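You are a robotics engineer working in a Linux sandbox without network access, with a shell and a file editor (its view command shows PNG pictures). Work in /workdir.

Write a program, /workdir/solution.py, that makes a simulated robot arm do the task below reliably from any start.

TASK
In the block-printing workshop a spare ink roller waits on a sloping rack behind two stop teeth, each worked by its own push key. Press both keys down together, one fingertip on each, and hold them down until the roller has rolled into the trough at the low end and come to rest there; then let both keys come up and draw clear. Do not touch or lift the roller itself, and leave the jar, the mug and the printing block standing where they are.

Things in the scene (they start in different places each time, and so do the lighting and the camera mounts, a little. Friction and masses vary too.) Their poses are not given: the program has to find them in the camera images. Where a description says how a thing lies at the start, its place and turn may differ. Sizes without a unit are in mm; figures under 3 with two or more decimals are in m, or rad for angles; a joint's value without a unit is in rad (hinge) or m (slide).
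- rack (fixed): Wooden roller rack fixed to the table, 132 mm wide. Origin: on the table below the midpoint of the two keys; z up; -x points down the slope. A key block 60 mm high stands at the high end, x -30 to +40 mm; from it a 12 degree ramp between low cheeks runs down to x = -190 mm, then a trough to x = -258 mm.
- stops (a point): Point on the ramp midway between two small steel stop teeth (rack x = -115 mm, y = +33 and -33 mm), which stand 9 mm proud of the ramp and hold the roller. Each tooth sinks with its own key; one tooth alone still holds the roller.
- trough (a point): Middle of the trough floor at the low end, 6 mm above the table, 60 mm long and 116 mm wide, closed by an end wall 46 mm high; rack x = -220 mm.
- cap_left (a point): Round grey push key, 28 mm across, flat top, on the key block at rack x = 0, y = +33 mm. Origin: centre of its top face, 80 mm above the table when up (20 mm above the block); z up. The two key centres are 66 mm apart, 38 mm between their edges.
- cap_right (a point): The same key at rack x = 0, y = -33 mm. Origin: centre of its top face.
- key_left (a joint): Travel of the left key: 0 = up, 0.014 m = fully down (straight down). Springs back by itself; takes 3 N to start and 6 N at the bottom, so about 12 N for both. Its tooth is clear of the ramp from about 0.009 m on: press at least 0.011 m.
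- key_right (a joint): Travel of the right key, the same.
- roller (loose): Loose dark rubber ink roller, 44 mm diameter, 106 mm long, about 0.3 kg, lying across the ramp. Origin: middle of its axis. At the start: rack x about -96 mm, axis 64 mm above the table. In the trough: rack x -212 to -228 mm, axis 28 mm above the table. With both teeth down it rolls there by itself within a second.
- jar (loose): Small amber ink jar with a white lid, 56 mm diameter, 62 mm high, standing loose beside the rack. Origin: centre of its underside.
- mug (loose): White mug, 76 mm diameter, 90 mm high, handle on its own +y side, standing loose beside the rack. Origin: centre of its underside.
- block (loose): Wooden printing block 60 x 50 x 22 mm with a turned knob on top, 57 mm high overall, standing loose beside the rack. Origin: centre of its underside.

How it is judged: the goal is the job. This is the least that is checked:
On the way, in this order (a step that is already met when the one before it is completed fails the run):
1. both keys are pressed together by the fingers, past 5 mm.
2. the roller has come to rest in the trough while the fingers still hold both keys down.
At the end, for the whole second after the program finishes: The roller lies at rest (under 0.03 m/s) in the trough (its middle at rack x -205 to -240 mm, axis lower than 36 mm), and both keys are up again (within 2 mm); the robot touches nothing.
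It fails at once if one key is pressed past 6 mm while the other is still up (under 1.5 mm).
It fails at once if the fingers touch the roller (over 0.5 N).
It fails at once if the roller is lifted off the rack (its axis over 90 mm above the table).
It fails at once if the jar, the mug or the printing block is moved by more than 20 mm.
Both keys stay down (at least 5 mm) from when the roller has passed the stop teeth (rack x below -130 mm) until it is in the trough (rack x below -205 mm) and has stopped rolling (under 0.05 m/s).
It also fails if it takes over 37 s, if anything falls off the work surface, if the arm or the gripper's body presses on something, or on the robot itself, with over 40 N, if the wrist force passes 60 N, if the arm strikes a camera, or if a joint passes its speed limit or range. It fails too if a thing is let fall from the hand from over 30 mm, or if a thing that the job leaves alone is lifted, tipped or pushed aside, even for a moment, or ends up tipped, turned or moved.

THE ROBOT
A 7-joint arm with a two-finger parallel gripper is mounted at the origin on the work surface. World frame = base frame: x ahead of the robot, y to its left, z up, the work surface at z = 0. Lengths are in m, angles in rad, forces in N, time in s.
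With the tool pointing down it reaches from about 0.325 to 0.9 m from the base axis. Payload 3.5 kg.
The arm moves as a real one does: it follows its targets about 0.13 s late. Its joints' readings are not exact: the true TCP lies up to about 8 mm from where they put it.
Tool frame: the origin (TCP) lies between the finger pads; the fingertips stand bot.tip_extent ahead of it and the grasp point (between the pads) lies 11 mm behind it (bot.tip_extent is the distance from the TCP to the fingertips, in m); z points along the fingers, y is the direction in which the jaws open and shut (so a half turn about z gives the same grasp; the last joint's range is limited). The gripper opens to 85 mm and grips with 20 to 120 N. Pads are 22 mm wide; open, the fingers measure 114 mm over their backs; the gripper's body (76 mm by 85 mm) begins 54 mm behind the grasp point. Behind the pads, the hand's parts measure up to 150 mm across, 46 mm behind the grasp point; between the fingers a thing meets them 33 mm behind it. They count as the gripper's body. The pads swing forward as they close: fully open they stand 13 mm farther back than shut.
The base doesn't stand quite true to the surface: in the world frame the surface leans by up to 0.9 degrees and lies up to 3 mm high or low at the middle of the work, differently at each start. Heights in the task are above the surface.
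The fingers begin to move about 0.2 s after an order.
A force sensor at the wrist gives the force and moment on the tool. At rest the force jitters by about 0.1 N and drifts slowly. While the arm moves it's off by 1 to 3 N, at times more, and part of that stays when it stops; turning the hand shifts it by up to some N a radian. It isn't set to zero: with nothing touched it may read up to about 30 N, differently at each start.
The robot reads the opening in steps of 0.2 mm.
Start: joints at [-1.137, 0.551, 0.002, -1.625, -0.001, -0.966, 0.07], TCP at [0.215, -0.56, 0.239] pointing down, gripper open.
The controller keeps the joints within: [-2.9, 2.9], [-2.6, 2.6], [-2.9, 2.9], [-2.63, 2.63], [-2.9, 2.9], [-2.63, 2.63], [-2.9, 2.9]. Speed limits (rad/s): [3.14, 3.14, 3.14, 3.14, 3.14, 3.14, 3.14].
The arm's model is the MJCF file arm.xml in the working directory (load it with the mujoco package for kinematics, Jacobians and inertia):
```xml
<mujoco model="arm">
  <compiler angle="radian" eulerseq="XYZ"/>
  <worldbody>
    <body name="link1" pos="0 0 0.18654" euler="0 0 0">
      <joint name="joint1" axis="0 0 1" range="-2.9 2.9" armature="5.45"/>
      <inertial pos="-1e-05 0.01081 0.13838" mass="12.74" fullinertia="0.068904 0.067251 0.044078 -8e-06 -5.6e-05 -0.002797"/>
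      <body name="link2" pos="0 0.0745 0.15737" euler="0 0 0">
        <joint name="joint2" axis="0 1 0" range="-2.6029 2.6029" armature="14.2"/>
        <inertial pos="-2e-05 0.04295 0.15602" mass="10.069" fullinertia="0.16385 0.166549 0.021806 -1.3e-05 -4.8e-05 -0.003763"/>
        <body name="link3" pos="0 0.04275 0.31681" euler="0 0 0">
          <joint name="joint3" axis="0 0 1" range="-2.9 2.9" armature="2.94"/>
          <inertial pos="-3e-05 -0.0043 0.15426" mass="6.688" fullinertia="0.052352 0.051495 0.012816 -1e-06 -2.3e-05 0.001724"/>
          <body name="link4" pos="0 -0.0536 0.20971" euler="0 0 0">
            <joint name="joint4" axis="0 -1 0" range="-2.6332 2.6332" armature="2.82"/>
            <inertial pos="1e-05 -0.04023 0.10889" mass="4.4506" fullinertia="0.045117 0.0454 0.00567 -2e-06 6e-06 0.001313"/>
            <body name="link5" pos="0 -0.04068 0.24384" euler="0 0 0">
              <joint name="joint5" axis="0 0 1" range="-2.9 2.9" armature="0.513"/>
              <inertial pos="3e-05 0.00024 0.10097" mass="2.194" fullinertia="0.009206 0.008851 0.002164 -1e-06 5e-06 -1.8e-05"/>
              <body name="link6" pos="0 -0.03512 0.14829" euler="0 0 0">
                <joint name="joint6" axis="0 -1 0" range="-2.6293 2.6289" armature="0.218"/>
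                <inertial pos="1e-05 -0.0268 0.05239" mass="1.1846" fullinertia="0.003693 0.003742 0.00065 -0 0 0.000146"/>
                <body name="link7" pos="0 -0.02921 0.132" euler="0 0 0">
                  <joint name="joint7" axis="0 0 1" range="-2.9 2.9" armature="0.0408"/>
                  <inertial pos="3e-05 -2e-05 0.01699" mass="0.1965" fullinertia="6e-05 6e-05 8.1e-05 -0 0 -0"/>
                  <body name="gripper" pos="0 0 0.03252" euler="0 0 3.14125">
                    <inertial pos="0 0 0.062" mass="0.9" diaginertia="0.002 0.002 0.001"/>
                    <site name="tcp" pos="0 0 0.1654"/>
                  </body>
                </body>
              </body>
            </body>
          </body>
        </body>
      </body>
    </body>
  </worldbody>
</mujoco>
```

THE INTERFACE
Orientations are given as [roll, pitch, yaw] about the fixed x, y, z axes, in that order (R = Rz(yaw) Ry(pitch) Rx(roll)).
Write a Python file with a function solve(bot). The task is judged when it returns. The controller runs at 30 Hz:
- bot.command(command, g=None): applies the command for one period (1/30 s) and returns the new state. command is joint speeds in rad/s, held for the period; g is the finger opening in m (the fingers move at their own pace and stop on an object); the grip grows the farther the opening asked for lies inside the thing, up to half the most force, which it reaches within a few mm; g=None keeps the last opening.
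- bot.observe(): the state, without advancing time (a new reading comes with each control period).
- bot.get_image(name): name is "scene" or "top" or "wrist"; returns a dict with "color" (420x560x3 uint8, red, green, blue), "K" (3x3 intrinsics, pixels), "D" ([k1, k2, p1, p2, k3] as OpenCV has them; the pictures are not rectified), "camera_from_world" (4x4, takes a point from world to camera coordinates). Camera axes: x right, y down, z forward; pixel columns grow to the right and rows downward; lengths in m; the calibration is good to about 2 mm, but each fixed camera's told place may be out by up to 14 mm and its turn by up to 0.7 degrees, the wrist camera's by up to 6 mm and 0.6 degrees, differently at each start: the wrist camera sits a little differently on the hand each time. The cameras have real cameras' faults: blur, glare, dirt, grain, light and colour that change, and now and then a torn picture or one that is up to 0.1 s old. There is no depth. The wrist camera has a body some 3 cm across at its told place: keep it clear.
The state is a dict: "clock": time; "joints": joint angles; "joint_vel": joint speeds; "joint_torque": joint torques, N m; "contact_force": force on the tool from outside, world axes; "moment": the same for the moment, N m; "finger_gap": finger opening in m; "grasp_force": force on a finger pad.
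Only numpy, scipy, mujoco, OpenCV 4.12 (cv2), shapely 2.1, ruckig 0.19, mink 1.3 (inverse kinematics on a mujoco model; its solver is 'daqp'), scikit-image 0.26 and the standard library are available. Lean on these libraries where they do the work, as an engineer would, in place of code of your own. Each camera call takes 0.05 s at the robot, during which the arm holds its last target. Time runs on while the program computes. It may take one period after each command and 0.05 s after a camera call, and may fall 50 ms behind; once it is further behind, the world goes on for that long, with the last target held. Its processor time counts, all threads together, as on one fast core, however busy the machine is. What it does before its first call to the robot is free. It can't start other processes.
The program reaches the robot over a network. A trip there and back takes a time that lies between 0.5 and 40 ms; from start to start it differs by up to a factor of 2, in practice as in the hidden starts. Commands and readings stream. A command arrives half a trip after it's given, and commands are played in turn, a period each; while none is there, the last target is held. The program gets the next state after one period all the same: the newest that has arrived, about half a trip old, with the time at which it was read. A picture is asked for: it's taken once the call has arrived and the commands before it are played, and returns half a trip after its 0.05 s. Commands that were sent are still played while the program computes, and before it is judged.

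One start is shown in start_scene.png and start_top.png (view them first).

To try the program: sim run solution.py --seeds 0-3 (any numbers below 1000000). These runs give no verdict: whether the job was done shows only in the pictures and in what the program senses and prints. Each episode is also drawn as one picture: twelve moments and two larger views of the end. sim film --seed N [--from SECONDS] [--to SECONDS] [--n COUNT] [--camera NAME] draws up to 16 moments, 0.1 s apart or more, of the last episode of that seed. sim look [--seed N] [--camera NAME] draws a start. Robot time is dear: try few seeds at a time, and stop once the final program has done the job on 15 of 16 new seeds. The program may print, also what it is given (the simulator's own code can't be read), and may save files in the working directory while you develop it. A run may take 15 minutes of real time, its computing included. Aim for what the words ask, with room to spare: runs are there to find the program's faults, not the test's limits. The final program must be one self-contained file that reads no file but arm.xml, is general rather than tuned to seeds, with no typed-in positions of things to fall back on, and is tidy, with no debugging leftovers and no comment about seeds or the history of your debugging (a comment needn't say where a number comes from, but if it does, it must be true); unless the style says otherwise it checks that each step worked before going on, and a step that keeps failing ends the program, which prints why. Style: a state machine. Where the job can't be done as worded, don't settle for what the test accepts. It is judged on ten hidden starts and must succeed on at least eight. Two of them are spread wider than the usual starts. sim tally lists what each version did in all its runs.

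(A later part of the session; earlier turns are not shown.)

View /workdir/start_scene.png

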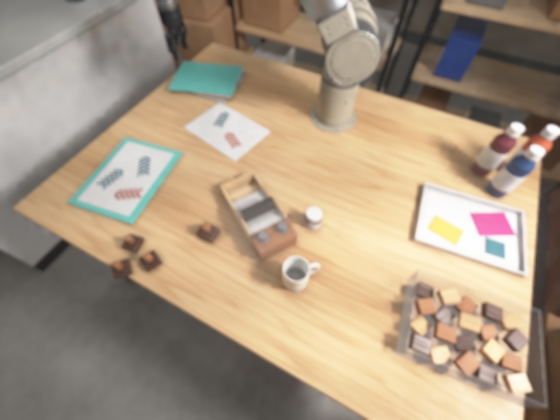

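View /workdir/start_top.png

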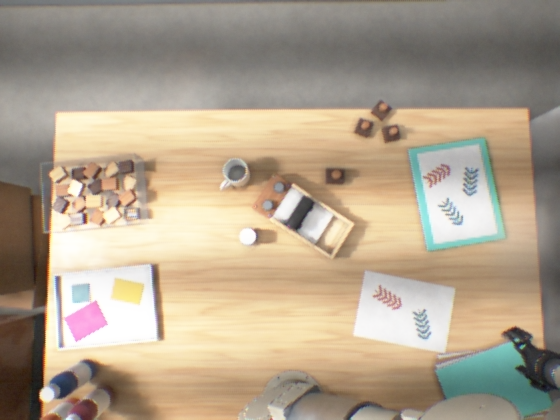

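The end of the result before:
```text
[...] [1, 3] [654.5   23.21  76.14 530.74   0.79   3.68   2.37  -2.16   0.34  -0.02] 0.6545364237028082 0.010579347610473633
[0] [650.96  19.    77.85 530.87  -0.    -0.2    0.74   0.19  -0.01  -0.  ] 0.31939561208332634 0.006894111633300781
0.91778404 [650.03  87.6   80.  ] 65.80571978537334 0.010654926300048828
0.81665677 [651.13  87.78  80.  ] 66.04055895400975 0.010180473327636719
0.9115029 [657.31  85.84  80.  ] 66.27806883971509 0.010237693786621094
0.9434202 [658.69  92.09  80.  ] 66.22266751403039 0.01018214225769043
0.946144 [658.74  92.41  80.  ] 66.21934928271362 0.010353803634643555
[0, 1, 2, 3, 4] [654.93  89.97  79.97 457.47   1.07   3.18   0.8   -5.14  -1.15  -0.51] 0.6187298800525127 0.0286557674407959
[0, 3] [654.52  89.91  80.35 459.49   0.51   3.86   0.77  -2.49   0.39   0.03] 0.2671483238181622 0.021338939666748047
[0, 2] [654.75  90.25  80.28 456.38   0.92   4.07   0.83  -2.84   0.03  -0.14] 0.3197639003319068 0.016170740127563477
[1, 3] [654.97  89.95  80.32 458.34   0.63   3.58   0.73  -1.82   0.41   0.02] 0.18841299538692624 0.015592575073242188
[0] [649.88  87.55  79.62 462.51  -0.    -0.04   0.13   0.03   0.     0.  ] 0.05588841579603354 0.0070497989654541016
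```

```bash
cd /workdir; cat > solution.py <<'E'
"""Press both keys of the roller rack, hold them until the roller rests in the trough, let go.

States: LOCATE -> SURVEY -> ALIGN -> TOUCH -> PRESS -> HOLD -> RELEASE -> INSPECT -> DONE.
A state checks its own result and raises StepFailed if it did not work; the hand then backs
off and the machine goes on from the state named in RETRY_FROM, while tries and time last.

A rack pose is (x, y, yaw). A key pose is (x, y, z, yaw) of the point between the key tops.
"""
from collections import Counter
from enum import Enum, auto

import cv2
import mink
import mujoco
import numpy as np
import ruckig
from scipy.optimize import least_squares, minimize
from scipy.spatial.transform import Rotation
from skimage.feature import peak_local_max

DT = 1 / 30
TIME_LIMIT = 37.0
MAX_TRIES = 3

# The rack, in its own frame (m).
KEY_Y, KEY_TOP, KEY_RADIUS = 0.033, 0.080, 0.014
COLLAR_Z, COLLAR_RADIUS = 0.062, 0.017      # grey ring round the foot of each key
KEY_TRAVEL, MIN_TRAVEL = 0.014, 0.011
RACK_MIDDLE_X = -0.109
START_X, START_Z = -0.096, 0.064            # roller axis behind the teeth
TROUGH_X, TROUGH_Z = -0.220, 0.028          # roller axis in the trough
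WOOD, BLOCK, KEY = (190, 155, 110), (140, 92, 68), (105, 105, 112)
RAMP, RUBBER = (165, 160, 158), (42, 40, 42)

# The hand.
PRESS_GAP = 0.059                           # puts the middle of each fingertip over a key's centre
PAD_SETBACK = 0.004                         # how much farther back than shut the tips then stand
SURVEY_HEIGHT, ALIGN_HEIGHT, TOUCH_HEIGHT = 0.16, 0.075, 0.02   # TCP above the key tops
SURVEY_TURN = 2.6

# Pressing (N, s).
TOUCH_FORCE, BOTTOM_FORCE, MAX_FORCE = 4.0, 18.0, 35.0
MIN_HOLD, BLIND_HOLD, REST_TIME = 3.0, 5.0, 1.0


class StepFailed(Exception):
    """A step did not work; the message says why."""


# ---------------------------------------------------------------- geometry and pictures

def wrap(angle):
    return (angle + np.pi) % (2 * np.pi) - np.pi


def rot2(angle):
    c, s = np.cos(angle), np.sin(angle)
    return np.array([[c, -s], [s, c]])


def grid(xs, ys):
    return np.stack(np.meshgrid(xs, ys, indexing="ij"), -1)


def at_height(xy, z):
    return np.concatenate([xy, np.broadcast_to(z, xy.shape[:-1])[..., None]], -1)


def rack_to_world(rack, xy, z):
    return at_height(np.asarray(xy) @ rot2(rack[2]).T + rack[:2], z)


def key_centres(keys):
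    return rack_to_world(keys[[0, 1, 3]], [[0, KEY_Y], [0, -KEY_Y]], keys[2])


def camera_position(view):
    return np.linalg.inv(view["camera_from_world"])[:3, 3]


def project(view, points):
    pose = view["camera_from_world"]
    local = points.reshape(-1, 3) @ pose[:3, :3].T + pose[:3, 3]
    pixels, _ = cv2.projectPoints(local, np.zeros(3), np.zeros(3), view["K"], np.asarray(view["D"]))
    return pixels.reshape(points.shape[:-1] + (2,))


def features(rgb, blur):
    """Log brightness, warmth (red/blue) and redness (red/green): lighting mostly just offsets them."""
    r, g, b = np.moveaxis(cv2.GaussianBlur(np.float32(rgb), (0, 0), blur) + 8, -1, 0)
    return np.stack([np.log((r + g + b) / 3), np.log(r / b), np.log(r / g)], -1)


def sample(view, image, points):
    """The image's values at a 2-D array of world points."""
    return cv2.remap(image, np.float32(project(view, points)), None, cv2.INTER_LINEAR,
                     borderMode=cv2.BORDER_REPLICATE)


def correlate(image, template, mask):
    score = cv2.matchTemplate(np.ascontiguousarray(image), np.ascontiguousarray(template),
                              cv2.TM_CCOEFF_NORMED, mask=np.float32(mask))
    return np.nan_to_num(score, posinf=0, neginf=0)


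# ---------------------------------------------------------------- finding the rack

def rack_model(xy):
    """Features, height and outline (with a rim of table) of the loaded rack, seen from above."""
    x, y = xy[..., 0], np.abs(xy[..., 1])
    body, lane = (y < 0.066) & (x > -0.258) & (x < 0.040), y < 0.058
    ramp_z = START_Z - 0.022 + (x - START_X) * np.tan(np.radians(12))
    colour, height = np.full(x.shape + (3,), WOOD, np.float32), np.zeros(x.shape)
    for part, rgb, z in (
            (body, WOOD, np.maximum(ramp_z + 0.01, 0.046)),
            (lane & (x > -0.250) & (x < -0.190), WOOD, 0.006),
            (lane & (x >= -0.190) & (x < -0.030), RAMP, ramp_z),
            ((y < 0.053) & (np.abs(x - START_X) < 0.022), RUBBER, START_Z + 0.006),
            (body & (x >= -0.030), BLOCK, 0.060),
            (np.hypot(x, y - KEY_Y) < KEY_RADIUS, KEY, KEY_TOP)):
        colour[part] = rgb
        height = np.where(part, z, height)
    return features(colour, 0.7), height, cv2.dilate(np.uint8(body), np.ones((3, 3))) > 0


def find_rack(view, cell=0.006):
    """Best match of the rack in a fixed camera's picture, ahead of the robot: (score, rack pose)."""
    image = features(view["color"], 1.0)
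    table = grid(np.arange(0.1, 1.05, cell), np.arange(-0.7, 0.7, cell))
    plan = sample(view, image, at_height(table, 0.05))
    half = int(0.17 / cell)
    window = grid(*[np.arange(-half, half + 1) * cell] * 2)
    matches = []
    for yaw in np.radians(np.arange(-180, 180, 10)):
        template, _, mask = rack_model(window @ rot2(yaw) + [RACK_MIDDLE_X, 0])
        score = sum(correlate(plan[..., c], template[..., c], mask) for c in range(3))
        i, j = np.unravel_index(score.argmax(), score.shape)
        matches.append((score[i, j], *(table[i + half, j + half] - rot2(yaw) @ [RACK_MIDDLE_X, 0]), yaw))
    rough = np.array(max(matches)[1:])

    points = grid(np.arange(-0.267, 0.05, cell), np.arange(-0.075, 0.076, cell))
    template, height, mask = rack_model(points)

    def mismatch(rack):
        seen = sample(view, image, rack_to_world(rack, points, height))
        return -np.mean([np.corrcoef(seen[mask][:, c], template[mask][:, c])[0, 1] for c in range(3)])

    simplex = rough + np.vstack([np.zeros(3), np.diag([0.01, 0.01, 0.08])])
    best = minimize(mismatch, rough, method="Nelder-Mead",
                    options={"initial_simplex": simplex, "xatol": 1e-3, "fatol": 1e-3, "maxfev": 100})
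    return -best.fun, best.x


# ---------------------------------------------------------------- finding the keys

def key_candidates(view, warmth, expected, reach, cell=0.001):
    """Places near `expected` where a grey key and its collar show on brown: [(score, centre)]."""
    to_eye = camera_position(view) - expected
    shrink = to_eye[2] / (to_eye[2] + KEY_TOP - COLLAR_Z)
    half, span = round(0.026 / cell), round(reach / cell)
    window = grid(*[np.arange(-half, half + 1) * cell] * 2)
    outside = np.minimum(
        np.linalg.norm(window, axis=-1) - KEY_RADIUS,
        np.linalg.norm(window - to_eye[:2] * (1 - shrink), axis=-1) - COLLAR_RADIUS * shrink)
    area = grid(*[np.arange(-half - span, half + span + 1) * cell] * 2) + expected[:2]
    score = correlate(sample(view, warmth, at_height(area, expected[2])),
                      np.float32(np.clip(outside / (2 * cell) + 0.5, 0, 1)), np.abs(outside) < 0.007)
    found = []
    for i, j in peak_local_max(score, min_distance=3, threshold_abs=0.55, num_peaks=5):
        subcell = [(a - c) / (2 * (a - 2 * b + c) - 1e-9)
                   for a, b, c in (score[i - 1:i + 2, j], score[i, j - 1:j + 2])]
        found.append((score[i, j], expected + np.r_[(np.array([i, j]) + subcell - span) * cell, 0]))
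    return found


def find_keys(view, keys, reach):
    """Pixels of both key tops in a wrist picture, or None if no fitting pair shows."""
    warmth = np.ascontiguousarray(features(view["color"], 1.0)[..., 1])
    expected = key_centres(keys)
    left, right = (key_candidates(view, warmth, centre, reach) for centre in expected)
    pairs = [(min(score_a, score_b), np.array([a, b])) for score_a, a in left for score_b, b in right
             if abs(np.linalg.norm(a - b) - 2 * KEY_Y) < 0.007
             and np.linalg.norm(a - b - (expected[0] - expected[1])) < 0.025]
    return project(view, max(pairs, key=lambda pair: pair[0])[1]) if pairs else None


def fit_keys(sightings, guess):
    """Fit the key pose and the wrist camera's mounting error: (key pose, worst pixel error).

    The two can be told apart because the sightings are made with the hand turned different ways.
    """
    def residuals(p):
        mount = np.eye(4)
        mount[:3, 3], mount[:3, :3] = p[4:7], Rotation.from_rotvec(p[7:]).as_matrix()
        errors = [project({**view, "camera_from_world": mount @ view["camera_from_world"]},
                          key_centres(p[:4])) - pixels for view, pixels in sightings]
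        return np.r_[(p[2] - KEY_TOP) / 0.005, p[4:7] / 0.003, p[7:] / 0.005, np.ravel(errors)]

    fit = least_squares(residuals, np.r_[guess, np.zeros(6)], x_scale=0.001)
    return fit.x[:4], np.abs(fit.fun[7:]).max()


# ---------------------------------------------------------------- watching the roller

def lane_brightness(view, rack, xs, z):
    """Log brightness along the rack at the places xs, as the median across the roller's length."""
    points = rack_to_world(rack, grid(xs, np.linspace(-0.04, 0.04, 17)), z)
    return np.median(sample(view, features(view["color"], 1.0), points)[..., 0], axis=1)


class TroughWatch:
    """Follows the dark band that the roller makes in the trough, in one fixed camera."""

    XS = TROUGH_X + np.linspace(-0.045, 0.045, 31)

    def __init__(self, rack, empty_view):
        self.rack = rack
        self.empty = self.profile(empty_view)
        self.track = []

    def profile(self, view):
        """Brightness along the trough, relative to its surroundings so that exposure drops out."""
        around = rack_to_world(self.rack, grid(TROUGH_X + np.linspace(-0.1, 0.06, 17),
                                               np.r_[-0.12:-0.07:5j, 0.07:0.12:5j]), 0.0)
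        level = np.median(sample(view, features(view["color"], 1.0), around)[..., 0])
        return lane_brightness(view, self.rack, self.XS, TROUGH_Z + 0.006) - level

    def update(self, view, clock):
        darkening = self.empty - self.profile(view)
        if np.mean(darkening[np.abs(self.XS - TROUGH_X) < 0.013]) > 0.25:
            weight = np.maximum(darkening - darkening.max() / 2, 0)
            self.track.append((clock, np.average(self.XS, weights=weight)))

    def at_rest(self, clock):
        recent = [x for t, x in self.track if t > clock - REST_TIME]
        return len(recent) >= 3 and self.track[0][0] < clock - REST_TIME and np.ptp(recent) < 0.003


# ---------------------------------------------------------------- the arm

class Arm:
    """Moves the hand, always pointing down, by streaming joint speeds."""

    def __init__(self, bot):
        self.bot = bot
        self.config = mink.Configuration(mujoco.MjModel.from_xml_path("arm.xml"))
        self.task = mink.FrameTask("tcp", "site", position_cost=1.0, orientation_cost=0.5, lm_damping=1e-3)
        self.state = bot.observe()
        self.target = np.array(self.state["joints"])
        self.position, self.yaw = self.tcp(), None
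        self.zero = np.zeros(6)

    @property
    def clock(self):
        return self.state["clock"]

    def tcp(self):
        self.config.update(self.state["joints"])
        return self.config.get_transform_frame_to_world("tcp", "site").translation()

    def wrench(self):
        return np.r_[self.state["contact_force"], self.state["moment"]] - self.zero

    def solve(self, position, yaw, seed):
        down = mink.SO3.from_rpy_radians(np.pi, 0, yaw)
        self.task.set_target(mink.SE3.from_rotation_and_translation(down, np.array(position)))
        self.config.update(seed)
        for _ in range(50):
            if np.linalg.norm(self.task.compute_error(self.config)) < 1e-5:
                return self.config.q.copy()
            self.config.integrate_inplace(mink.solve_ik(self.config, [self.task], 1.0, "daqp", 1e-6), 1.0)
        raise StepFailed(f"the hand cannot reach {np.round(position, 3)}")

    def step(self, joints):
        speed = np.clip((joints - self.target) / DT, -2.4, 2.4)
        self.target = self.target + speed * DT
        self.state = self.bot.command(speed, PRESS_GAP)

    def wait(self, seconds):
        """Hold still; returns the mean wrench over the later half of the time."""
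        wrenches = []
        for _ in range(round(seconds / DT)):
            self.step(self.target)
            wrenches.append(self.wrench())
        return np.mean(wrenches[len(wrenches) // 2:], axis=0)

    def tare(self):
        self.zero = self.zero + self.wait(0.3)

    def move_joints(self, goal):
        """Smooth move through free space; afterwards the target is tied to the readings again."""
        plan, path = ruckig.InputParameter(7), ruckig.Trajectory(7)
        plan.current_position, plan.target_position = self.target, goal
        plan.max_velocity = [1.0] * 6 + [2.0]
        plan.max_acceleration = [2.0] * 6 + [5.0]
        plan.max_jerk = [10.0] * 6 + [30.0]
        plan.synchronization = ruckig.Synchronization.Phase
        ruckig.Ruckig(7).calculate(plan, path)
        for t in np.arange(DT, path.duration + DT, DT):
            self.step(np.array(path.at_time(min(t, path.duration))[0]))
        self.wait(0.4)
        self.target = np.array(self.state["joints"])
        self.position = self.tcp()

    def move(self, position, yaw):
        seed = self.target.copy()
        seed[0] = np.arctan2(position[1], position[0])
        seed[6] = np.clip(wrap(seed[0] - yaw), -2.8, 2.8)
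        self.move_joints(self.solve(position, yaw, seed))
        self.yaw = yaw

    def slide(self, position, speed, until=lambda: False):
        """Move in a straight line; returns True if `until` stopped it on the way."""
        start, distance = self.position, np.linalg.norm(position - self.position)
        done = pace = 0.0
        while done < distance:
            if until():
                return True
            pace = min(speed, pace + 0.3 * DT, np.sqrt(2 * 0.3 * (distance - done)))
            done = min(distance, done + pace * DT)
            self.position = start + (position - start) * done / distance
            self.step(self.solve(self.position, self.yaw, self.target))
        return False

    def slide_to_height(self, z, speed, until=lambda: False):
        return self.slide(np.r_[self.position[:2], z], speed, until)


# ---------------------------------------------------------------- the state machine

class State(Enum):
    LOCATE = auto()
    SURVEY = auto()
    ALIGN = auto()
    TOUCH = auto()
    PRESS = auto()
    HOLD = auto()
    RELEASE = auto()
    INSPECT = auto()
    DONE = auto()


# Failed state: (state to go on from, seconds that the job needs from there).
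RETRY_FROM = {
    State.LOCATE: (State.LOCATE, 23.0),
    State.SURVEY: (State.LOCATE, 25.0),
    State.ALIGN: (State.SURVEY, 21.0),
    State.TOUCH: (State.ALIGN, 16.0),
    State.PRESS: (State.ALIGN, 16.0),
    State.HOLD: (State.ALIGN, 16.0),
    State.RELEASE: (State.INSPECT, 3.0),
    State.INSPECT: (State.ALIGN, 15.0),
}


class Job:
    def __init__(self, bot):
        self.bot = bot
        self.arm = Arm(bot)
        self.home = self.arm.target.copy()
        self.racks = {}             # rack pose as each fixed camera sees it
        self.keys = None
        self.hand_turn = 0.0        # yaw of the hand relative to the rack
        self.sightings = []
        self.watches = {}
        self.touch_z = None

    def run(self):
        state, failures = State.LOCATE, Counter()
        while state is not State.DONE:
            try:
                state = getattr(self, state.name.lower())()
            except StepFailed as why:
                print(f"{state.name} failed: {why}")
                self.back_off()
                failures[state] += 1
                resume, needed = RETRY_FROM[state]
                if failures[state] >= MAX_TRIES or self.arm.clock + needed > TIME_LIMIT:
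                    print(f"Giving up: no tries or no time left for {state.name}.")
                    return
                state = resume
        print(f"Done after {self.arm.clock:.1f} s: the roller is in the trough and the keys are up.")

    def back_off(self):
        if self.keys is not None and self.arm.position[2] < self.keys[2] + ALIGN_HEIGHT:
            self.arm.slide_to_height(self.keys[2] + ALIGN_HEIGHT, 0.06)

    def hover(self, height, extra_turn=0.0):
        self.arm.move(self.keys[:3] + [0, 0, height], self.keys[3] + self.hand_turn + extra_turn)

    def sight_keys(self, reach):
        """Add a wrist sighting that agrees with the earlier ones, and update the key pose."""
        for _ in range(4):
            view = self.bot.get_image("wrist")
            pixels = find_keys(view, self.keys, reach)
            if pixels is not None:
                keys, error = fit_keys(self.sightings + [(view, pixels)], self.keys)
                if error < 3.0:
                    self.keys = keys
                    self.sightings.append((view, pixels))
                    return
            self.arm.wait(0.1)
        raise StepFailed("the wrist camera does not show both keys where they should be")

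    def push(self):
        return self.arm.wrench()[2]

    def locate(self):
        """Find the rack in the fixed cameras, with the arm out of their way."""
        if np.abs(self.arm.target - self.home).max() > 0.05:
            self.arm.move_joints(self.home)
        found = {name: find_rack(self.bot.get_image(name)) for name in ("top", "scene")}
        self.arm.wait(DT)
        score, rack = max(found.values(), key=lambda match: match[0])
        if score < 0.6:
            raise StepFailed(f"nothing in the pictures looks like the rack (best match {score:.2f})")
        self.racks = {name: pose for name, (_, pose) in found.items()
                      if np.linalg.norm(pose[:2] - rack[:2]) < 0.06 and abs(wrap(pose[2] - rack[2])) < 0.3}
        self.keys = np.array([rack[0], rack[1], KEY_TOP, rack[2]])
        self.hand_turn = np.pi if abs(wrap(np.arctan2(rack[1], rack[0]) - rack[2])) > 2.3 else 0.0
        return State.SURVEY

    def survey(self):
        """Sight the keys with the hand turned away and then in line with them."""
        last_joint = wrap(np.arctan2(self.keys[1], self.keys[0]) - self.keys[3] - self.hand_turn)
        self.sightings = []
        self.hover(SURVEY_HEIGHT, np.copysign(SURVEY_TURN, last_joint))
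        self.sight_keys(reach=0.06)
        self.hover(SURVEY_HEIGHT)
        self.sight_keys(reach=0.03)
        return State.ALIGN

    def align(self):
        """Take a last, close look and bring the fingertips just above the keys."""
        arm = self.arm
        self.hover(ALIGN_HEIGHT)
        self.sight_keys(reach=0.02)
        goal = self.keys[:3] + [0, 0, TOUCH_HEIGHT]
        arm.yaw = self.keys[3] + self.hand_turn
        arm.slide(goal, 0.08)
        arm.wait(0.2)
        arm.tare()
        miss = np.linalg.norm(arm.tcp() - goal)
        if miss > 0.003 or abs(arm.state["finger_gap"] - PRESS_GAP) > 0.002:
            raise StepFailed(f"the hand is {miss * 1e3:.1f} mm off, "
                             f"open {arm.state['finger_gap'] * 1e3:.1f} mm")
        self.watches = {name: TroughWatch(rack, self.bot.get_image(name)) for name, rack in self.racks.items()}
        return State.TOUCH

    def touch(self):
        """Feel for the key tops, and make sure that both fingers bear on them."""
        arm = self.arm
        expected = self.keys[2] + self.bot.tip_extent - PAD_SETBACK
        if not arm.slide_to_height(expected - 0.014, 0.01, lambda: self.push() > TOUCH_FORCE):
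            raise StepFailed("felt no keys under the fingers")
        self.touch_z = arm.tcp()[2]
        wrench = arm.wait(0.3)
        print("touch", self.touch_z - expected, arm.tcp()[2] - self.touch_z, wrench)
        return State.PRESS

    def press(self):
        """Push down until the keys meet their end stops."""
        arm = self.arm
        arm.slide_to_height(self.touch_z - 0.009, 0.012, lambda: self.push() > BOTTOM_FORCE)
        arm.slide_to_height(self.touch_z - KEY_TRAVEL - 0.008, 0.004, lambda: self.push() > BOTTOM_FORCE)
        force, travel = arm.wait(0.3)[2], self.touch_z - arm.tcp()[2]
        print("press", force, travel)
        if travel < MIN_TRAVEL or force < 10.0:
            raise StepFailed(f"the keys went down {travel * 1e3:.1f} mm under {force:.1f} N")
        return State.HOLD

    def hold(self):
        """Keep the keys down until the roller is seen at rest, or, unseen, for a long time."""
        arm, start = self.arm, self.arm.clock
        while arm.clock - start < BLIND_HOLD:
            for name, watch in self.watches.items():
                watch.update(self.bot.get_image(name), arm.clock)
                force = arm.wait(2 * DT)[2]
                if not 8.0 < force < MAX_FORCE:
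                    raise StepFailed(f"the force on the keys went to {force:.1f} N")
                if arm.clock - start > MIN_HOLD and watch.at_rest(arm.clock):
                    print(f"The {name} camera shows the roller at rest in the trough.")
                    return State.RELEASE
        print(f"No camera showed the roller at rest; held the keys for {BLIND_HOLD:.0f} s.")
        return State.RELEASE

    def release(self):
        """Rise, checking that the keys follow the fingers up and that the hand comes free."""
        arm = self.arm
        arm.slide_to_height(self.touch_z + 0.006, 0.015)
        self.back_off()
        return State.INSPECT

    def inspect(self):
        """Draw clear and look from above the ramp: the dark roller must now be in the trough."""
        rack = self.keys[[0, 1, 3]]
        above = rack_to_world(rack, [(START_X + TROUGH_X) / 2, 0], self.keys[2] + SURVEY_HEIGHT)
        self.arm.move(above, self.arm.yaw)
        across = np.linspace(-0.012, 0.012, 7)
        for _ in range(3):
            view = self.bot.get_image("wrist")
            at_teeth = np.median(lane_brightness(view, rack, START_X + across, START_Z))
            in_trough = np.median(lane_brightness(view, rack, TROUGH_X + across, TROUGH_Z))
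            print("inspect", at_teeth - in_trough)
            if at_teeth - in_trough > 0.25:
                return State.DONE
            self.arm.wait(0.1)
        raise StepFailed("the roller is not in the trough")


def solve(bot):
    cv2.setNumThreads(1)
    Job(bot).run()
E
cat > dev/wrap.py <<'E'

import pickle as _p, builtins as _b
class _Log:
    def __init__(s,b): s.b=b; s.tip_extent=b.tip_extent; s.S=[]; s.I=[]; s.job=None; s.tag=''
    def observe(s): return s.b.observe()
    def command(s,c,g=None):
        r=s.b.command(c,g); s.S.append((r,s.job.arm.position.copy(),s.tag)); return r
    def get_image(s,n):
        v=s.b.get_image(n); s.I.append((n,v,s.b.observe()['clock'],s.tag)); return v
def solve(bot):
    np.set_printoptions(precision=4,suppress=True,linewidth=200)
    cv2.setNumThreads(1)
    L=_Log(bot); J=Job(L); L.job=J; T=[]
    for st in State:
        n=st.name.lower()
        if hasattr(J,n):
            def f(n=n,g=getattr(J,n)):
                L.tag=n; T.append(f'{n}@{J.arm.clock:.1f}'); return g()
            setattr(J,n,f)
    try: J.run()
    finally:
        name='data/r_%d_%d.pkl'%(J.keys[0]*1000,J.keys[1]*1000)
        print(name,' '.join(T),J.keys,J.racks,getattr(J,'touch_z',None))
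        print({n:(len(w.track),np.round(1000*np.array([x for t,x in w.track]),1)) for n,w in J.watches.items()})
        _p.dump(dict(S=L.S,I=L.I,keys=J.keys,racks=J.racks,touch_z=J.touch_z),open(name,'wb'))
E
cat > dev/t4.py <<'E'
import sys,pickle,time;sys.path.insert(0,'.')
from solution import *
cv2.setNumThreads(1)
np.set_printoptions(precision=3,suppress=True)
d=pickle.load(open('data/p0.pkl','rb'))
for s in range(8):
  for cam in('top','scene'):
    v=dict(d[cam]);v['color']=cv2.imread(f'data/{cam}/{s}.png')[...,::-1].copy()
    t=time.time();r=find_rack(v);t=time.time()-t
    print(cam,s,r,round(t,2))
E
python3 dev/t4.py; cat solution.py dev/wrap.py > dev/run.py; sim run dev/run.py --seeds 0
```

```text
top 0 (np.float64(0.816667866985816), array([0.667, 0.098, 0.444])) 0.53
scene 0 (np.float64(0.8193246484168611), array([0.642, 0.094, 0.458])) 0.52
top 1 (np.float64(0.8699480024825177), array([0.561, 0.085, 1.46 ])) 0.51
scene 1 (np.float64(0.8169771377256713), array([0.541, 0.078, 1.505])) 0.52
top 2 (np.float64(0.8781462711108086), array([0.666, 0.028, 0.507])) 0.5
scene 2 (np.float64(0.8247691438265919), array([0.632, 0.046, 0.542])) 0.5
top 3 (np.float64(0.8412959057446239), array([0.562, 0.129, 1.015])) 0.51
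scene 3 (np.float64(0.731919504249016), array([0.5  , 0.169, 1.091])) 0.51
top 4 (np.float64(0.8259660808061672), array([0.646, 0.082, 0.492])) 0.51
scene 4 (np.float64(0.8235244969582899), array([0.644, 0.092, 0.576])) 0.52
top 5 (np.float64(0.8807541344180589), array([0.65 , 0.131, 0.745])) 0.53
scene 5 (np.float64(0.7733527928324064), array([0.613, 0.145, 0.714])) 0.53
top 6 (np.float64(0.8634047789858088), array([0.616, 0.143, 0.816])) 0.55
scene 6 (np.float64(0.793042718143193), array([0.6  , 0.137, 0.866])) 0.54
top 7 (np.float64(0.8314733663172733), array([0.629, 0.237, 0.629])) 0.55
scene 7 (np.float64(0.754282854510724), array([0.58 , 0.292, 0.686])) 0.55
seed 0: ran (22.32 s, 1.2 s of it while the program computed)
  peaks (forces smoothed over 0.04 s; joint_speed as a share of its limit): {'wrist_N': 21.29, 'joint_speed': 0.64}
  printed:
    touch 0.0009056127754606957 -0.0011329604959183226 [-1.3523  0.5748  5.4507  0.1062  0.2945  0.0102]
    press 20.65571962711733 0.013902253461693742
    The top camera shows the roller at rest in the trough.
    inspect 0.7809105
    Done after 20.9 s: the roller is in the trough and the keys are up.
    data/r_654_89.pkl locate@0.0 survey@1.3 align@6.1 touch@8.8 press@10.8 hold@13.6 release@16.8 inspect@19.5 [0.6543 0.0893 0.0803 0.4629] {'top': array([0.6668, 0.0983, 0.4438]), 'scene': array([0.642 , 0.0938, 0.4575])} 0.08524371741880993
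    {'top': (14, array([-219.5, -219.5, -219.5, -219.4, -219.5, -219.5, -219.5, -219.5, -219.5, -219.5, -219.5, -219.5, -219.5, -219.5])), 'scene': (0, array([], dtype=float64))}
seed 0 drawn, picture: /workdir/pics/film_5_0.png
1 run
```

View /workdir/pics/film_5_0.png

```bash
cd /workdir; cat > dev/tr.py <<'E'
import sys,pickle;sys.path.insert(0,'.')
from solution import *
np.set_printoptions(precision=3,suppress=True,linewidth=200)
class B:
    def observe(s):return {'joints':np.zeros(7)}
arm=Arm(B())
d=pickle.load(open(sys.argv[1],'rb'));k=d['keys'];R=np.eye(3);R[:2,:2]=rot2(k[3])
z=None
for i,(s,p,tag) in enumerate(d['S']):
    if tag in('touch','press','hold','release'):
        w=np.r_[s['contact_force']@R,s['moment']@R]
        if z is None:z=w
        arm.state=s
        if i%(2 if tag!='hold' else 8)==0 and p[2]<k[2]+.03:print(tag,'%.2f'%s['clock'],'cmd %.1f'%((p[2]-k[2])*1e3),np.round((arm.tcp()-k[:3])@R*1e3,1),np.round(w-z,2),round(s['finger_gap']*1e3,1),round(s['grasp_force'],1))
E
python3 dev/tr.py data/r_654_89.pkl
```

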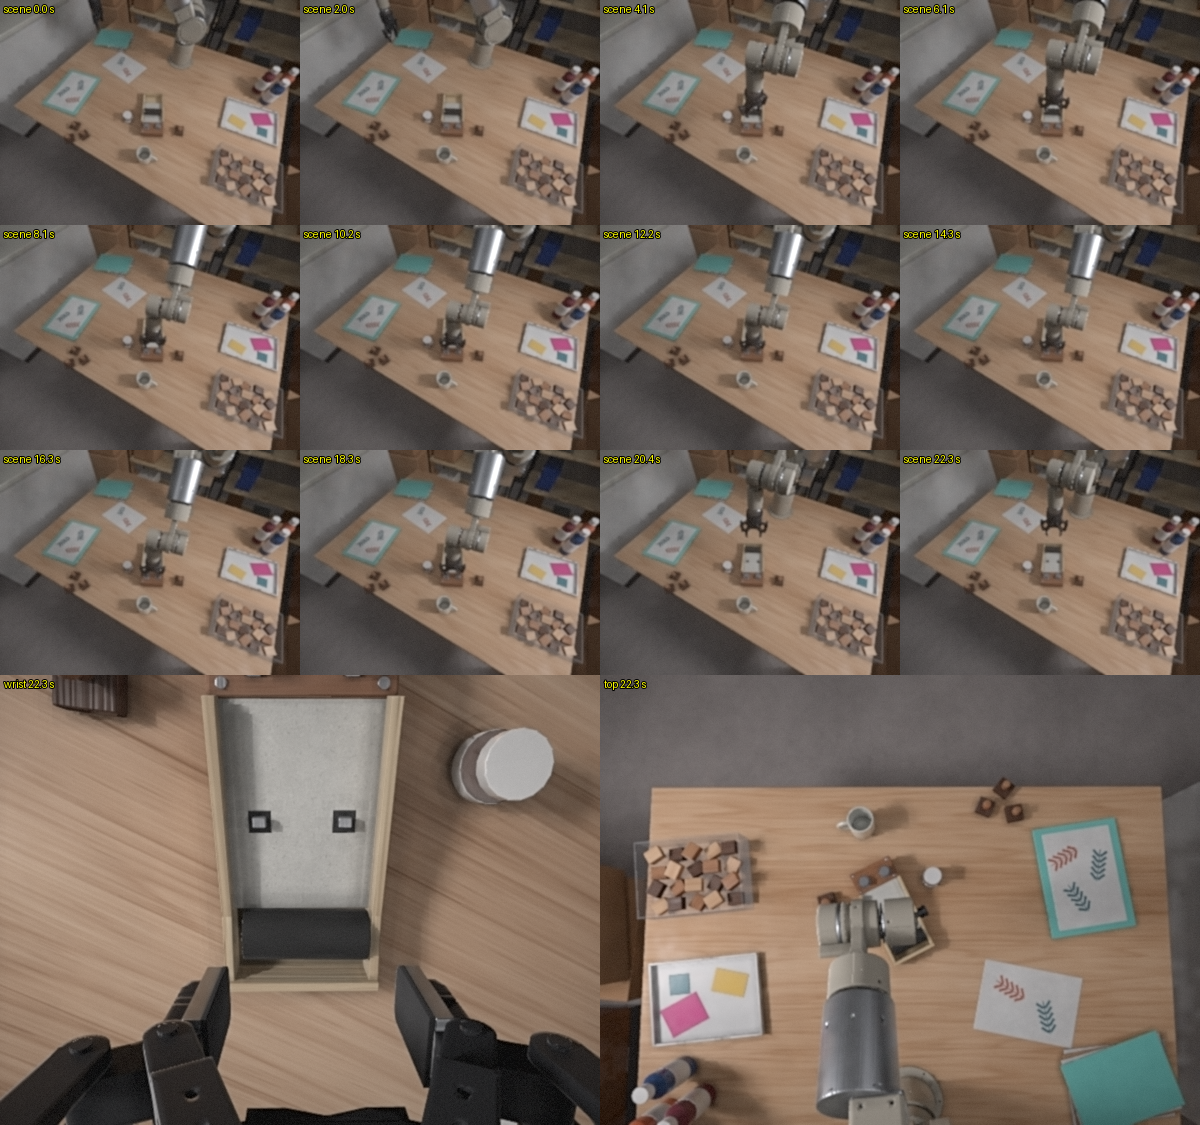

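```text
touch 8.94 cmd 19.7 [-0.2  0.1 19.7] [0. 0. 0. 0. 0. 0.] 59.0 0.0
touch 9.01 cmd 19.0 [-0.1  0.  19.7] [-0.05  0.05  0.14 -0.    0.   -0.01] 59.0 0.0
touch 9.07 cmd 18.3 [-0.  -0.  19.6] [-0.17 -0.04  0.1  -0.01  0.01 -0.  ] 59.0 0.0
touch 9.14 cmd 17.7 [ 0.1 -0.1 19.4] [-0.01  0.03  0.25 -0.01  0.01 -0.01] 59.0 0.0
touch 9.21 cmd 17.0 [ 0.1 -0.1 18.7] [-0.35 -0.13  0.04 -0.01  0.01  0.  ] 59.0 0.0
touch 9.28 cmd 16.3 [-0.1 -0.  17.7] [-0.06  0.11  0.42 -0.    0.01  0.  ] 59.0 0.0
touch 9.34 cmd 15.7 [-0.2  0.  16.8] [ 0.2   0.05  0.15 -0.    0.   -0.  ] 59.0 0.0
touch 9.41 cmd 15.0 [-0.2  0.  16. ] [-0.09  0.13  0.3   0.    0.    0.  ] 59.0 0.0
touch 9.47 cmd 14.3 [-0.2  0.  15.3] [ 0.01 -0.1   0.16 -0.01 -0.   -0.01] 59.0 0.0
touch 9.54 cmd 13.7 [-0.2  0.  14.6] [ 0.08 -0.07 -0.18 -0.01  0.    0.  ] 59.0 0.0
touch 9.61 cmd 13.0 [-0.2  0.  13.9] [ 0.08 -0.21  0.27 -0.    0.01 -0.  ] 59.0 0.0
touch 9.68 cmd 12.3 [-0.2  0.  13.2] [-0.2  -0.3   0.3  -0.01  0.01  0.  ] 59.0 0.0
touch 9.74 cmd 11.7 [-0.2  0.  12.5] [-0.22 -0.08  0.1  -0.01  0.01  0.  ] 59.0 0.0
touch 9.81 cmd 11.0 [-0.2  0.  11.9] [-0.2  -0.21  0.17 -0.01  0.   -0.  ] 59.0 0.0
touch 9.88 cmd 10.3 [-0.2  0.  11.2] [-0.11 -0.    0.23 -0.01  0.   -0.  ] 59.0 0.0
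touch 9.94 cmd 9.7 [-0.2  0.  10.5] [-0.08  0.    0.16 -0.    0.01 -0.01] 59.0 0.0
touch 10.01 cmd 9.0 [-0.2  0.   9.9] [-0.28  0.03  0.09 -0.01  0.01 -0.  ] 59.0 0.0
touch 10.07 cmd 8.3 [-0.2  0.   9.2] [-0.16  0.16  0.24  0.    0.01  0.  ] 59.0 0.0
touch 10.14 cmd 7.7 [-0.2  0.1  8.5] [ 0.08  0.19  0.16 -0.01 -0.   -0.  ] 59.0 0.0
touch 10.21 cmd 7.0 [-0.2  0.2  7.8] [-0.1   0.18  0.14 -0.    0.    0.  ] 59.0 0.0
touch 10.28 cmd 6.3 [-0.2  0.1  7.2] [-0.23 -0.18  0.18 -0.01  0.   -0.01] 59.0 0.0
touch 10.34 cmd 5.7 [-0.2  0.   6.5] [-0.09 -0.15  0.12 -0.01  0.01  0.  ] 59.0 0.0
touch 10.41 cmd 5.0 [-0.2  0.   5.9] [-0.16  0.19  0.31 -0.    0.01  0.  ] 59.0 0.0
touch 10.47 cmd 4.3 [-0.2  0.1  5.2] [ 0.16  0.03  0.28  0.01  0.   -0.01] 59.0 0.0
touch 10.54 cmd 3.7 [-0.2  0.   4.9] [-0.79  1.13  4.97  0.23  0.19  0.01] 59.0 2.4
touch 10.61 cmd 3.7 [-0.2  0.   4.5] [-1.35  0.93  5.35  0.21  0.28  0.01] 59.0 2.6
touch 10.68 cmd 3.7 [-0.2  0.   3.9] [-0.83  1.06  5.46  0.23  0.19  0.01] 59.0 2.6
touch 10.74 cmd 3.7 [-0.2  0.   3.8] [-0.97  0.96  5.5   0.21  0.23  0.01] 59.0 2.6
touch 10.81 cmd 3.7 [-0.2  0.   3.8] [-1.    1.14  5.57  0.24  0.23  0.02] 59.0 2.7
press 10.88 cmd 3.3 [-0.2  0.   3.8] [-0.93  1.1   5.61  0.22  0.22  0.01] 59.0 2.7
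press 10.94 cmd 2.5 [-0.2  0.   3.8] [-1.22  1.17  5.66  0.26  0.27  0.01] 59.0 2.7
press 11.01 cmd 1.7 [-0.2  0.   3.4] [-1.37  1.2   5.81  0.26  0.31  0.01] 59.0 2.8
press 11.07 cmd 0.9 [-0.2  0.   2.7] [-1.39  1.36  5.77  0.26  0.29  0.01] 59.0 2.9
press 11.14 cmd 0.1 [-0.2  0.1  1.9] [-1.76  1.31  6.32  0.26  0.3   0.01] 59.0 3.0
press 11.21 cmd -0.7 [-0.2  0.1  1.1] [-1.51  1.56  6.22  0.28  0.3   0.01] 59.0 3.2
press 11.28 cmd -1.5 [-0.2  0.1  0.3] [-1.89  1.49  6.72  0.28  0.33  0.02] 59.0 3.3
press 11.34 cmd -2.3 [-0.2  0.1 -0.5] [-1.76  1.57  6.77  0.29  0.34  0.02] 59.0 3.4
press 11.41 cmd -3.1 [-0.2  0.1 -1.3] [-1.76  1.23  6.96  0.3   0.35  0.02] 59.0 3.6
press 11.47 cmd -3.9 [-0.2  0.1 -2. ] [-1.7   1.48  6.94  0.31  0.35  0.02] 59.0 3.7
press 11.54 cmd -4.2 [-0.2  0.1 -2.8] [-1.65  1.66  7.32  0.36  0.33  0.01] 59.0 3.7
press 11.61 cmd -4.5 [-0.2  0.1 -3.5] [-1.67  1.58  7.37  0.32  0.32  0.02] 59.0 3.6
press 11.68 cmd -4.8 [-0.2  0.1 -4. ] [-1.61  1.46  7.02  0.31  0.31  0.01] 59.0 3.5
press 11.74 cmd -5.0 [-0.2  0.1 -4.2] [-1.52  1.43  7.18  0.31  0.33  0.01] 59.0 3.5
press 11.81 cmd -5.3 [-0.2  0.1 -4.5] [-1.57  1.61  7.36  0.32  0.34  0.02] 59.0 3.6
press 11.88 cmd -5.6 [-0.2  0.1 -4.7] [-1.7   1.59  8.27  0.37  0.33 -0.  ] 59.0 4.2
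press 11.94 cmd -5.8 [-0.2  0.1 -4.7] [-1.86  1.99  9.45  0.38  0.43  0.02] 59.0 4.7
press 12.01 cmd -6.1 [-0.1  0.1 -4.9] [-2.18  1.67  9.3   0.34  0.43  0.01] 59.0 4.7
press 12.07 cmd -6.4 [-0.1  0.1 -5.2] [-1.78  1.78  9.58  0.37  0.45  0.  ] 59.0 4.8
press 12.14 cmd -6.6 [-0.1  0.1 -5.4] [-2.    1.8   9.68  0.37  0.45  0.  ] 59.0 4.8
press 12.21 cmd -6.9 [-0.1  0.  -5.7] [-2.14  1.75  9.93  0.37  0.45  0.01] 59.0 4.9
press 12.28 cmd -7.2 [-0.1  0.  -5.9] [-2.12  1.92  9.9   0.37  0.46  0.01] 59.0 5.0
press 12.34 cmd -7.4 [-0.1  0.  -6.2] [-2.08  1.97 10.14  0.38  0.46  0.01] 59.0 5.0
press 12.41 cmd -7.7 [-0.1  0.  -6.4] [-2.28  2.23 10.16  0.4   0.46  0.01] 59.0 5.1
press 12.47 cmd -8.0 [-0.1  0.  -6.7] [-2.19  2.32 10.47  0.43  0.46  0.01] 59.0 5.1
press 12.54 cmd -8.2 [-0.1  0.  -6.9] [-2.03  2.32 10.46  0.45  0.45  0.01] 59.0 5.2
press 12.61 cmd -8.5 [-0.1  0.  -7.2] [-2.07  2.32 10.58  0.44  0.46  0.02] 59.0 5.2
press 12.68 cmd -8.8 [-0.1  0.  -7.4] [-2.15  2.29 10.63  0.45  0.46  0.01] 59.0 5.3
press 12.74 cmd -9.0 [-0.1  0.  -7.7] [-2.14  2.25 10.92  0.45  0.47  0.01] 59.0 5.3
press 12.81 cmd -9.3 [-0.1  0.  -7.9] [-1.89  2.52 10.93  0.46  0.48  0.01] 59.0 5.4
press 12.88 cmd -9.6 [-0.1  0.  -8.2] [-2.15  2.43 11.1   0.46  0.48  0.  ] 59.0 5.4
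press 12.94 cmd -9.8 [-0.1  0.1 -8.5] [-2.19  2.25 11.19  0.46  0.49  0.01] 59.0 5.5
press 13.01 cmd -10.1 [-0.1  0.1 -8.7] [-2.15  2.08 11.38  0.46  0.49  0.01] 59.0 5.5
press 13.07 cmd -10.4 [-0.1  0.1 -8.9] [-2.41  2.49 13.74  0.61  0.56  0.02] 59.0 6.9
press 13.14 cmd -10.6 [-0.1  0.  -8.9] [-2.86  2.58 14.84  0.66  0.65  0.02] 59.0 7.3
press 13.21 cmd -10.9 [-0.1  0.  -8.9] [-3.13  3.08 16.5   0.8   0.68  0.02] 59.0 8.1
press 13.28 cmd -11.2 [-0.1  0.  -9. ] [-3.62  3.28 18.06  0.9   0.78  0.02] 59.0 9.0
press 13.34 cmd -11.2 [-0.1  0.  -9. ] [-4.    3.69 19.97  1.03  0.85  0.02] 59.0 9.9
press 13.41 cmd -11.2 [-0.1  0.  -9. ] [-4.25  3.67 20.66  1.08  0.88  0.02] 59.0 10.2
press 13.47 cmd -11.2 [-0.1  0.  -9. ] [-4.31  3.71 20.67  1.08  0.88  0.02] 59.0 10.2
press 13.54 cmd -11.2 [-0.1  0.  -9. ] [-4.36  3.76 20.77  1.08  0.89  0.01] 59.0 10.3
hold 14.01 cmd -11.2 [-0.1  0.  -9. ] [-4.32  3.83 20.76  1.08  0.89  0.01] 59.0 10.3
hold 14.48 cmd -11.2 [-0.1  0.  -9. ] [-4.3   3.79 20.72  1.08  0.9   0.02] 59.0 10.3
hold 14.95 cmd -11.2 [-0.1  0.  -9. ] [-4.34  3.78 20.67  1.08  0.89  0.02] 59.0 10.3
hold 15.43 cmd -11.2 [-0.1  0.  -9. ] [-4.28  3.71 20.82  1.08  0.89  0.02] 59.0 10.3
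hold 15.89 cmd -11.2 [-0.1  0.  -9. ] [-4.28  3.69 20.76  1.08  0.89  0.02] 59.0 10.3
hold 16.37 cmd -11.2 [-0.1  0.  -9. ] [-4.29  3.72 20.82  1.09  0.89  0.02] 59.0 10.3
release 16.78 cmd -10.8 [-0.1  0.  -9. ] [-4.36  3.72 20.79  1.08  0.9   0.02] 59.0 10.3
release 16.85 cmd -9.8 [-0.1  0.  -9. ] [-4.31  3.83 20.81  1.08  0.9   0.02] 59.0 10.3
release 16.92 cmd -8.8 [-0.1  0.  -9. ] [-4.29  3.65 20.25  1.05  0.89  0.02] 59.0 10.0
release 16.98 cmd -7.8 [-0.1  0.  -8.9] [-2.92  2.75 14.15  0.67  0.64  0.01] 59.0 6.9
release 17.05 cmd -6.8 [-0.1  0.1 -8.7] [-1.99  2.06 11.09  0.46  0.43  0.  ] 59.0 5.5
release 17.12 cmd -5.8 [-0.1  0.  -7.8] [-1.63  2.19 11.12  0.43  0.38  0.01] 59.0 5.3
release 17.18 cmd -4.8 [-0.1  0.  -6.9] [-1.35  2.15 10.33  0.41  0.28  0.  ] 59.0 5.1
release 17.25 cmd -3.8 [-0.1  0.  -5.9] [-1.18  1.85  9.91  0.36  0.21 -0.  ] 59.0 4.9
release 17.32 cmd -2.8 [-0.1  0.  -5. ] [-0.96  1.78  9.41  0.37  0.2   0.01] 59.0 4.7
release 17.38 cmd -1.8 [-0.1  0.  -4. ] [-0.86  1.39  8.83  0.33  0.19  0.  ] 59.0 4.5
release 17.45 cmd -0.8 [-0.1  0.  -3. ] [-0.99  1.51  8.41  0.33  0.17 -0.  ] 59.0 4.3
release 17.52 cmd 0.2 [-0.1  0.  -2.1] [-0.73  1.48  7.75  0.3   0.16  0.  ] 59.0 4.1
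release 17.58 cmd 1.2 [-0.1  0.  -1.1] [-0.67  1.49  7.37  0.3   0.13 -0.  ] 59.0 3.9
release 17.65 cmd 2.2 [-0.1  0.  -0.2] [-0.58  1.45  6.82  0.28  0.12  0.01] 59.0 3.7
release 17.72 cmd 3.2 [-0.1  0.   0.8] [-0.65  1.89  6.7   0.28  0.08  0.  ] 59.0 3.5
release 17.78 cmd 4.2 [-0.1 -0.   1.7] [-0.42  1.52  6.45  0.27  0.06  0.  ] 59.0 3.3
release 17.85 cmd 5.2 [-0.1 -0.   2.7] [-0.03  1.63  5.87  0.26  0.04 -0.  ] 59.0 3.1
release 17.92 cmd 6.2 [-0.1 -0.   3.6] [ 0.15  1.48  5.6   0.24  0.02 -0.  ] 59.0 2.9
release 17.98 cmd 7.2 [-0.2 -0.   4.6] [-0.04  1.4   5.34  0.22  0.   -0.01] 59.0 2.7
release 18.05 cmd 8.2 [-0.3 -0.   5.3] [ 0.49 -0.19  0.46 -0.02 -0.03  0.  ] 59.0 0.0
release 18.12 cmd 9.2 [-1.2  0.1  5.7] [-0.01  0.13 -0.33 -0.    0.01 -0.01] 59.0 0.0
release 18.18 cmd 10.2 [-1.1  0.1  6.9] [-0.22 -0.1  -0.37 -0.01  0.   -0.  ] 59.0 0.0
release 18.25 cmd 10.9 [-0.7  0.   8.3] [-0.45  0.04 -0.17 -0.01  0.   -0.  ] 59.0 0.0
release 18.32 cmd 11.9 [-0.5 -0.2  9.7] [-0.04 -0.2   0.07 -0.02  0.01  0.  ] 59.0 0.0
release 18.38 cmd 14.2 [-0.4 -0.1 10.7] [ 0.29 -0.11  0.14 -0.01  0.   -0.  ] 59.0 0.0
release 18.45 cmd 17.9 [-0.7  0.  11.9] [-0.25  0.06 -0.24  0.    0.   -0.  ] 59.0 0.0
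release 18.52 cmd 21.9 [-0.9 -0.1 14.4] [-0.31  0.02 -0.32 -0.01  0.01 -0.  ] 59.0 0.0
release 18.58 cmd 25.9 [-0.7 -0.1 18.3] [-0.12  0.3   0.02 -0.    0.01 -0.  ] 59.0 0.0
release 18.65 cmd 29.9 [-0.2 -0.1 22.8] [-0.03  0.47 -0.44  0.   -0.   -0.  ] 59.0 0.0
```

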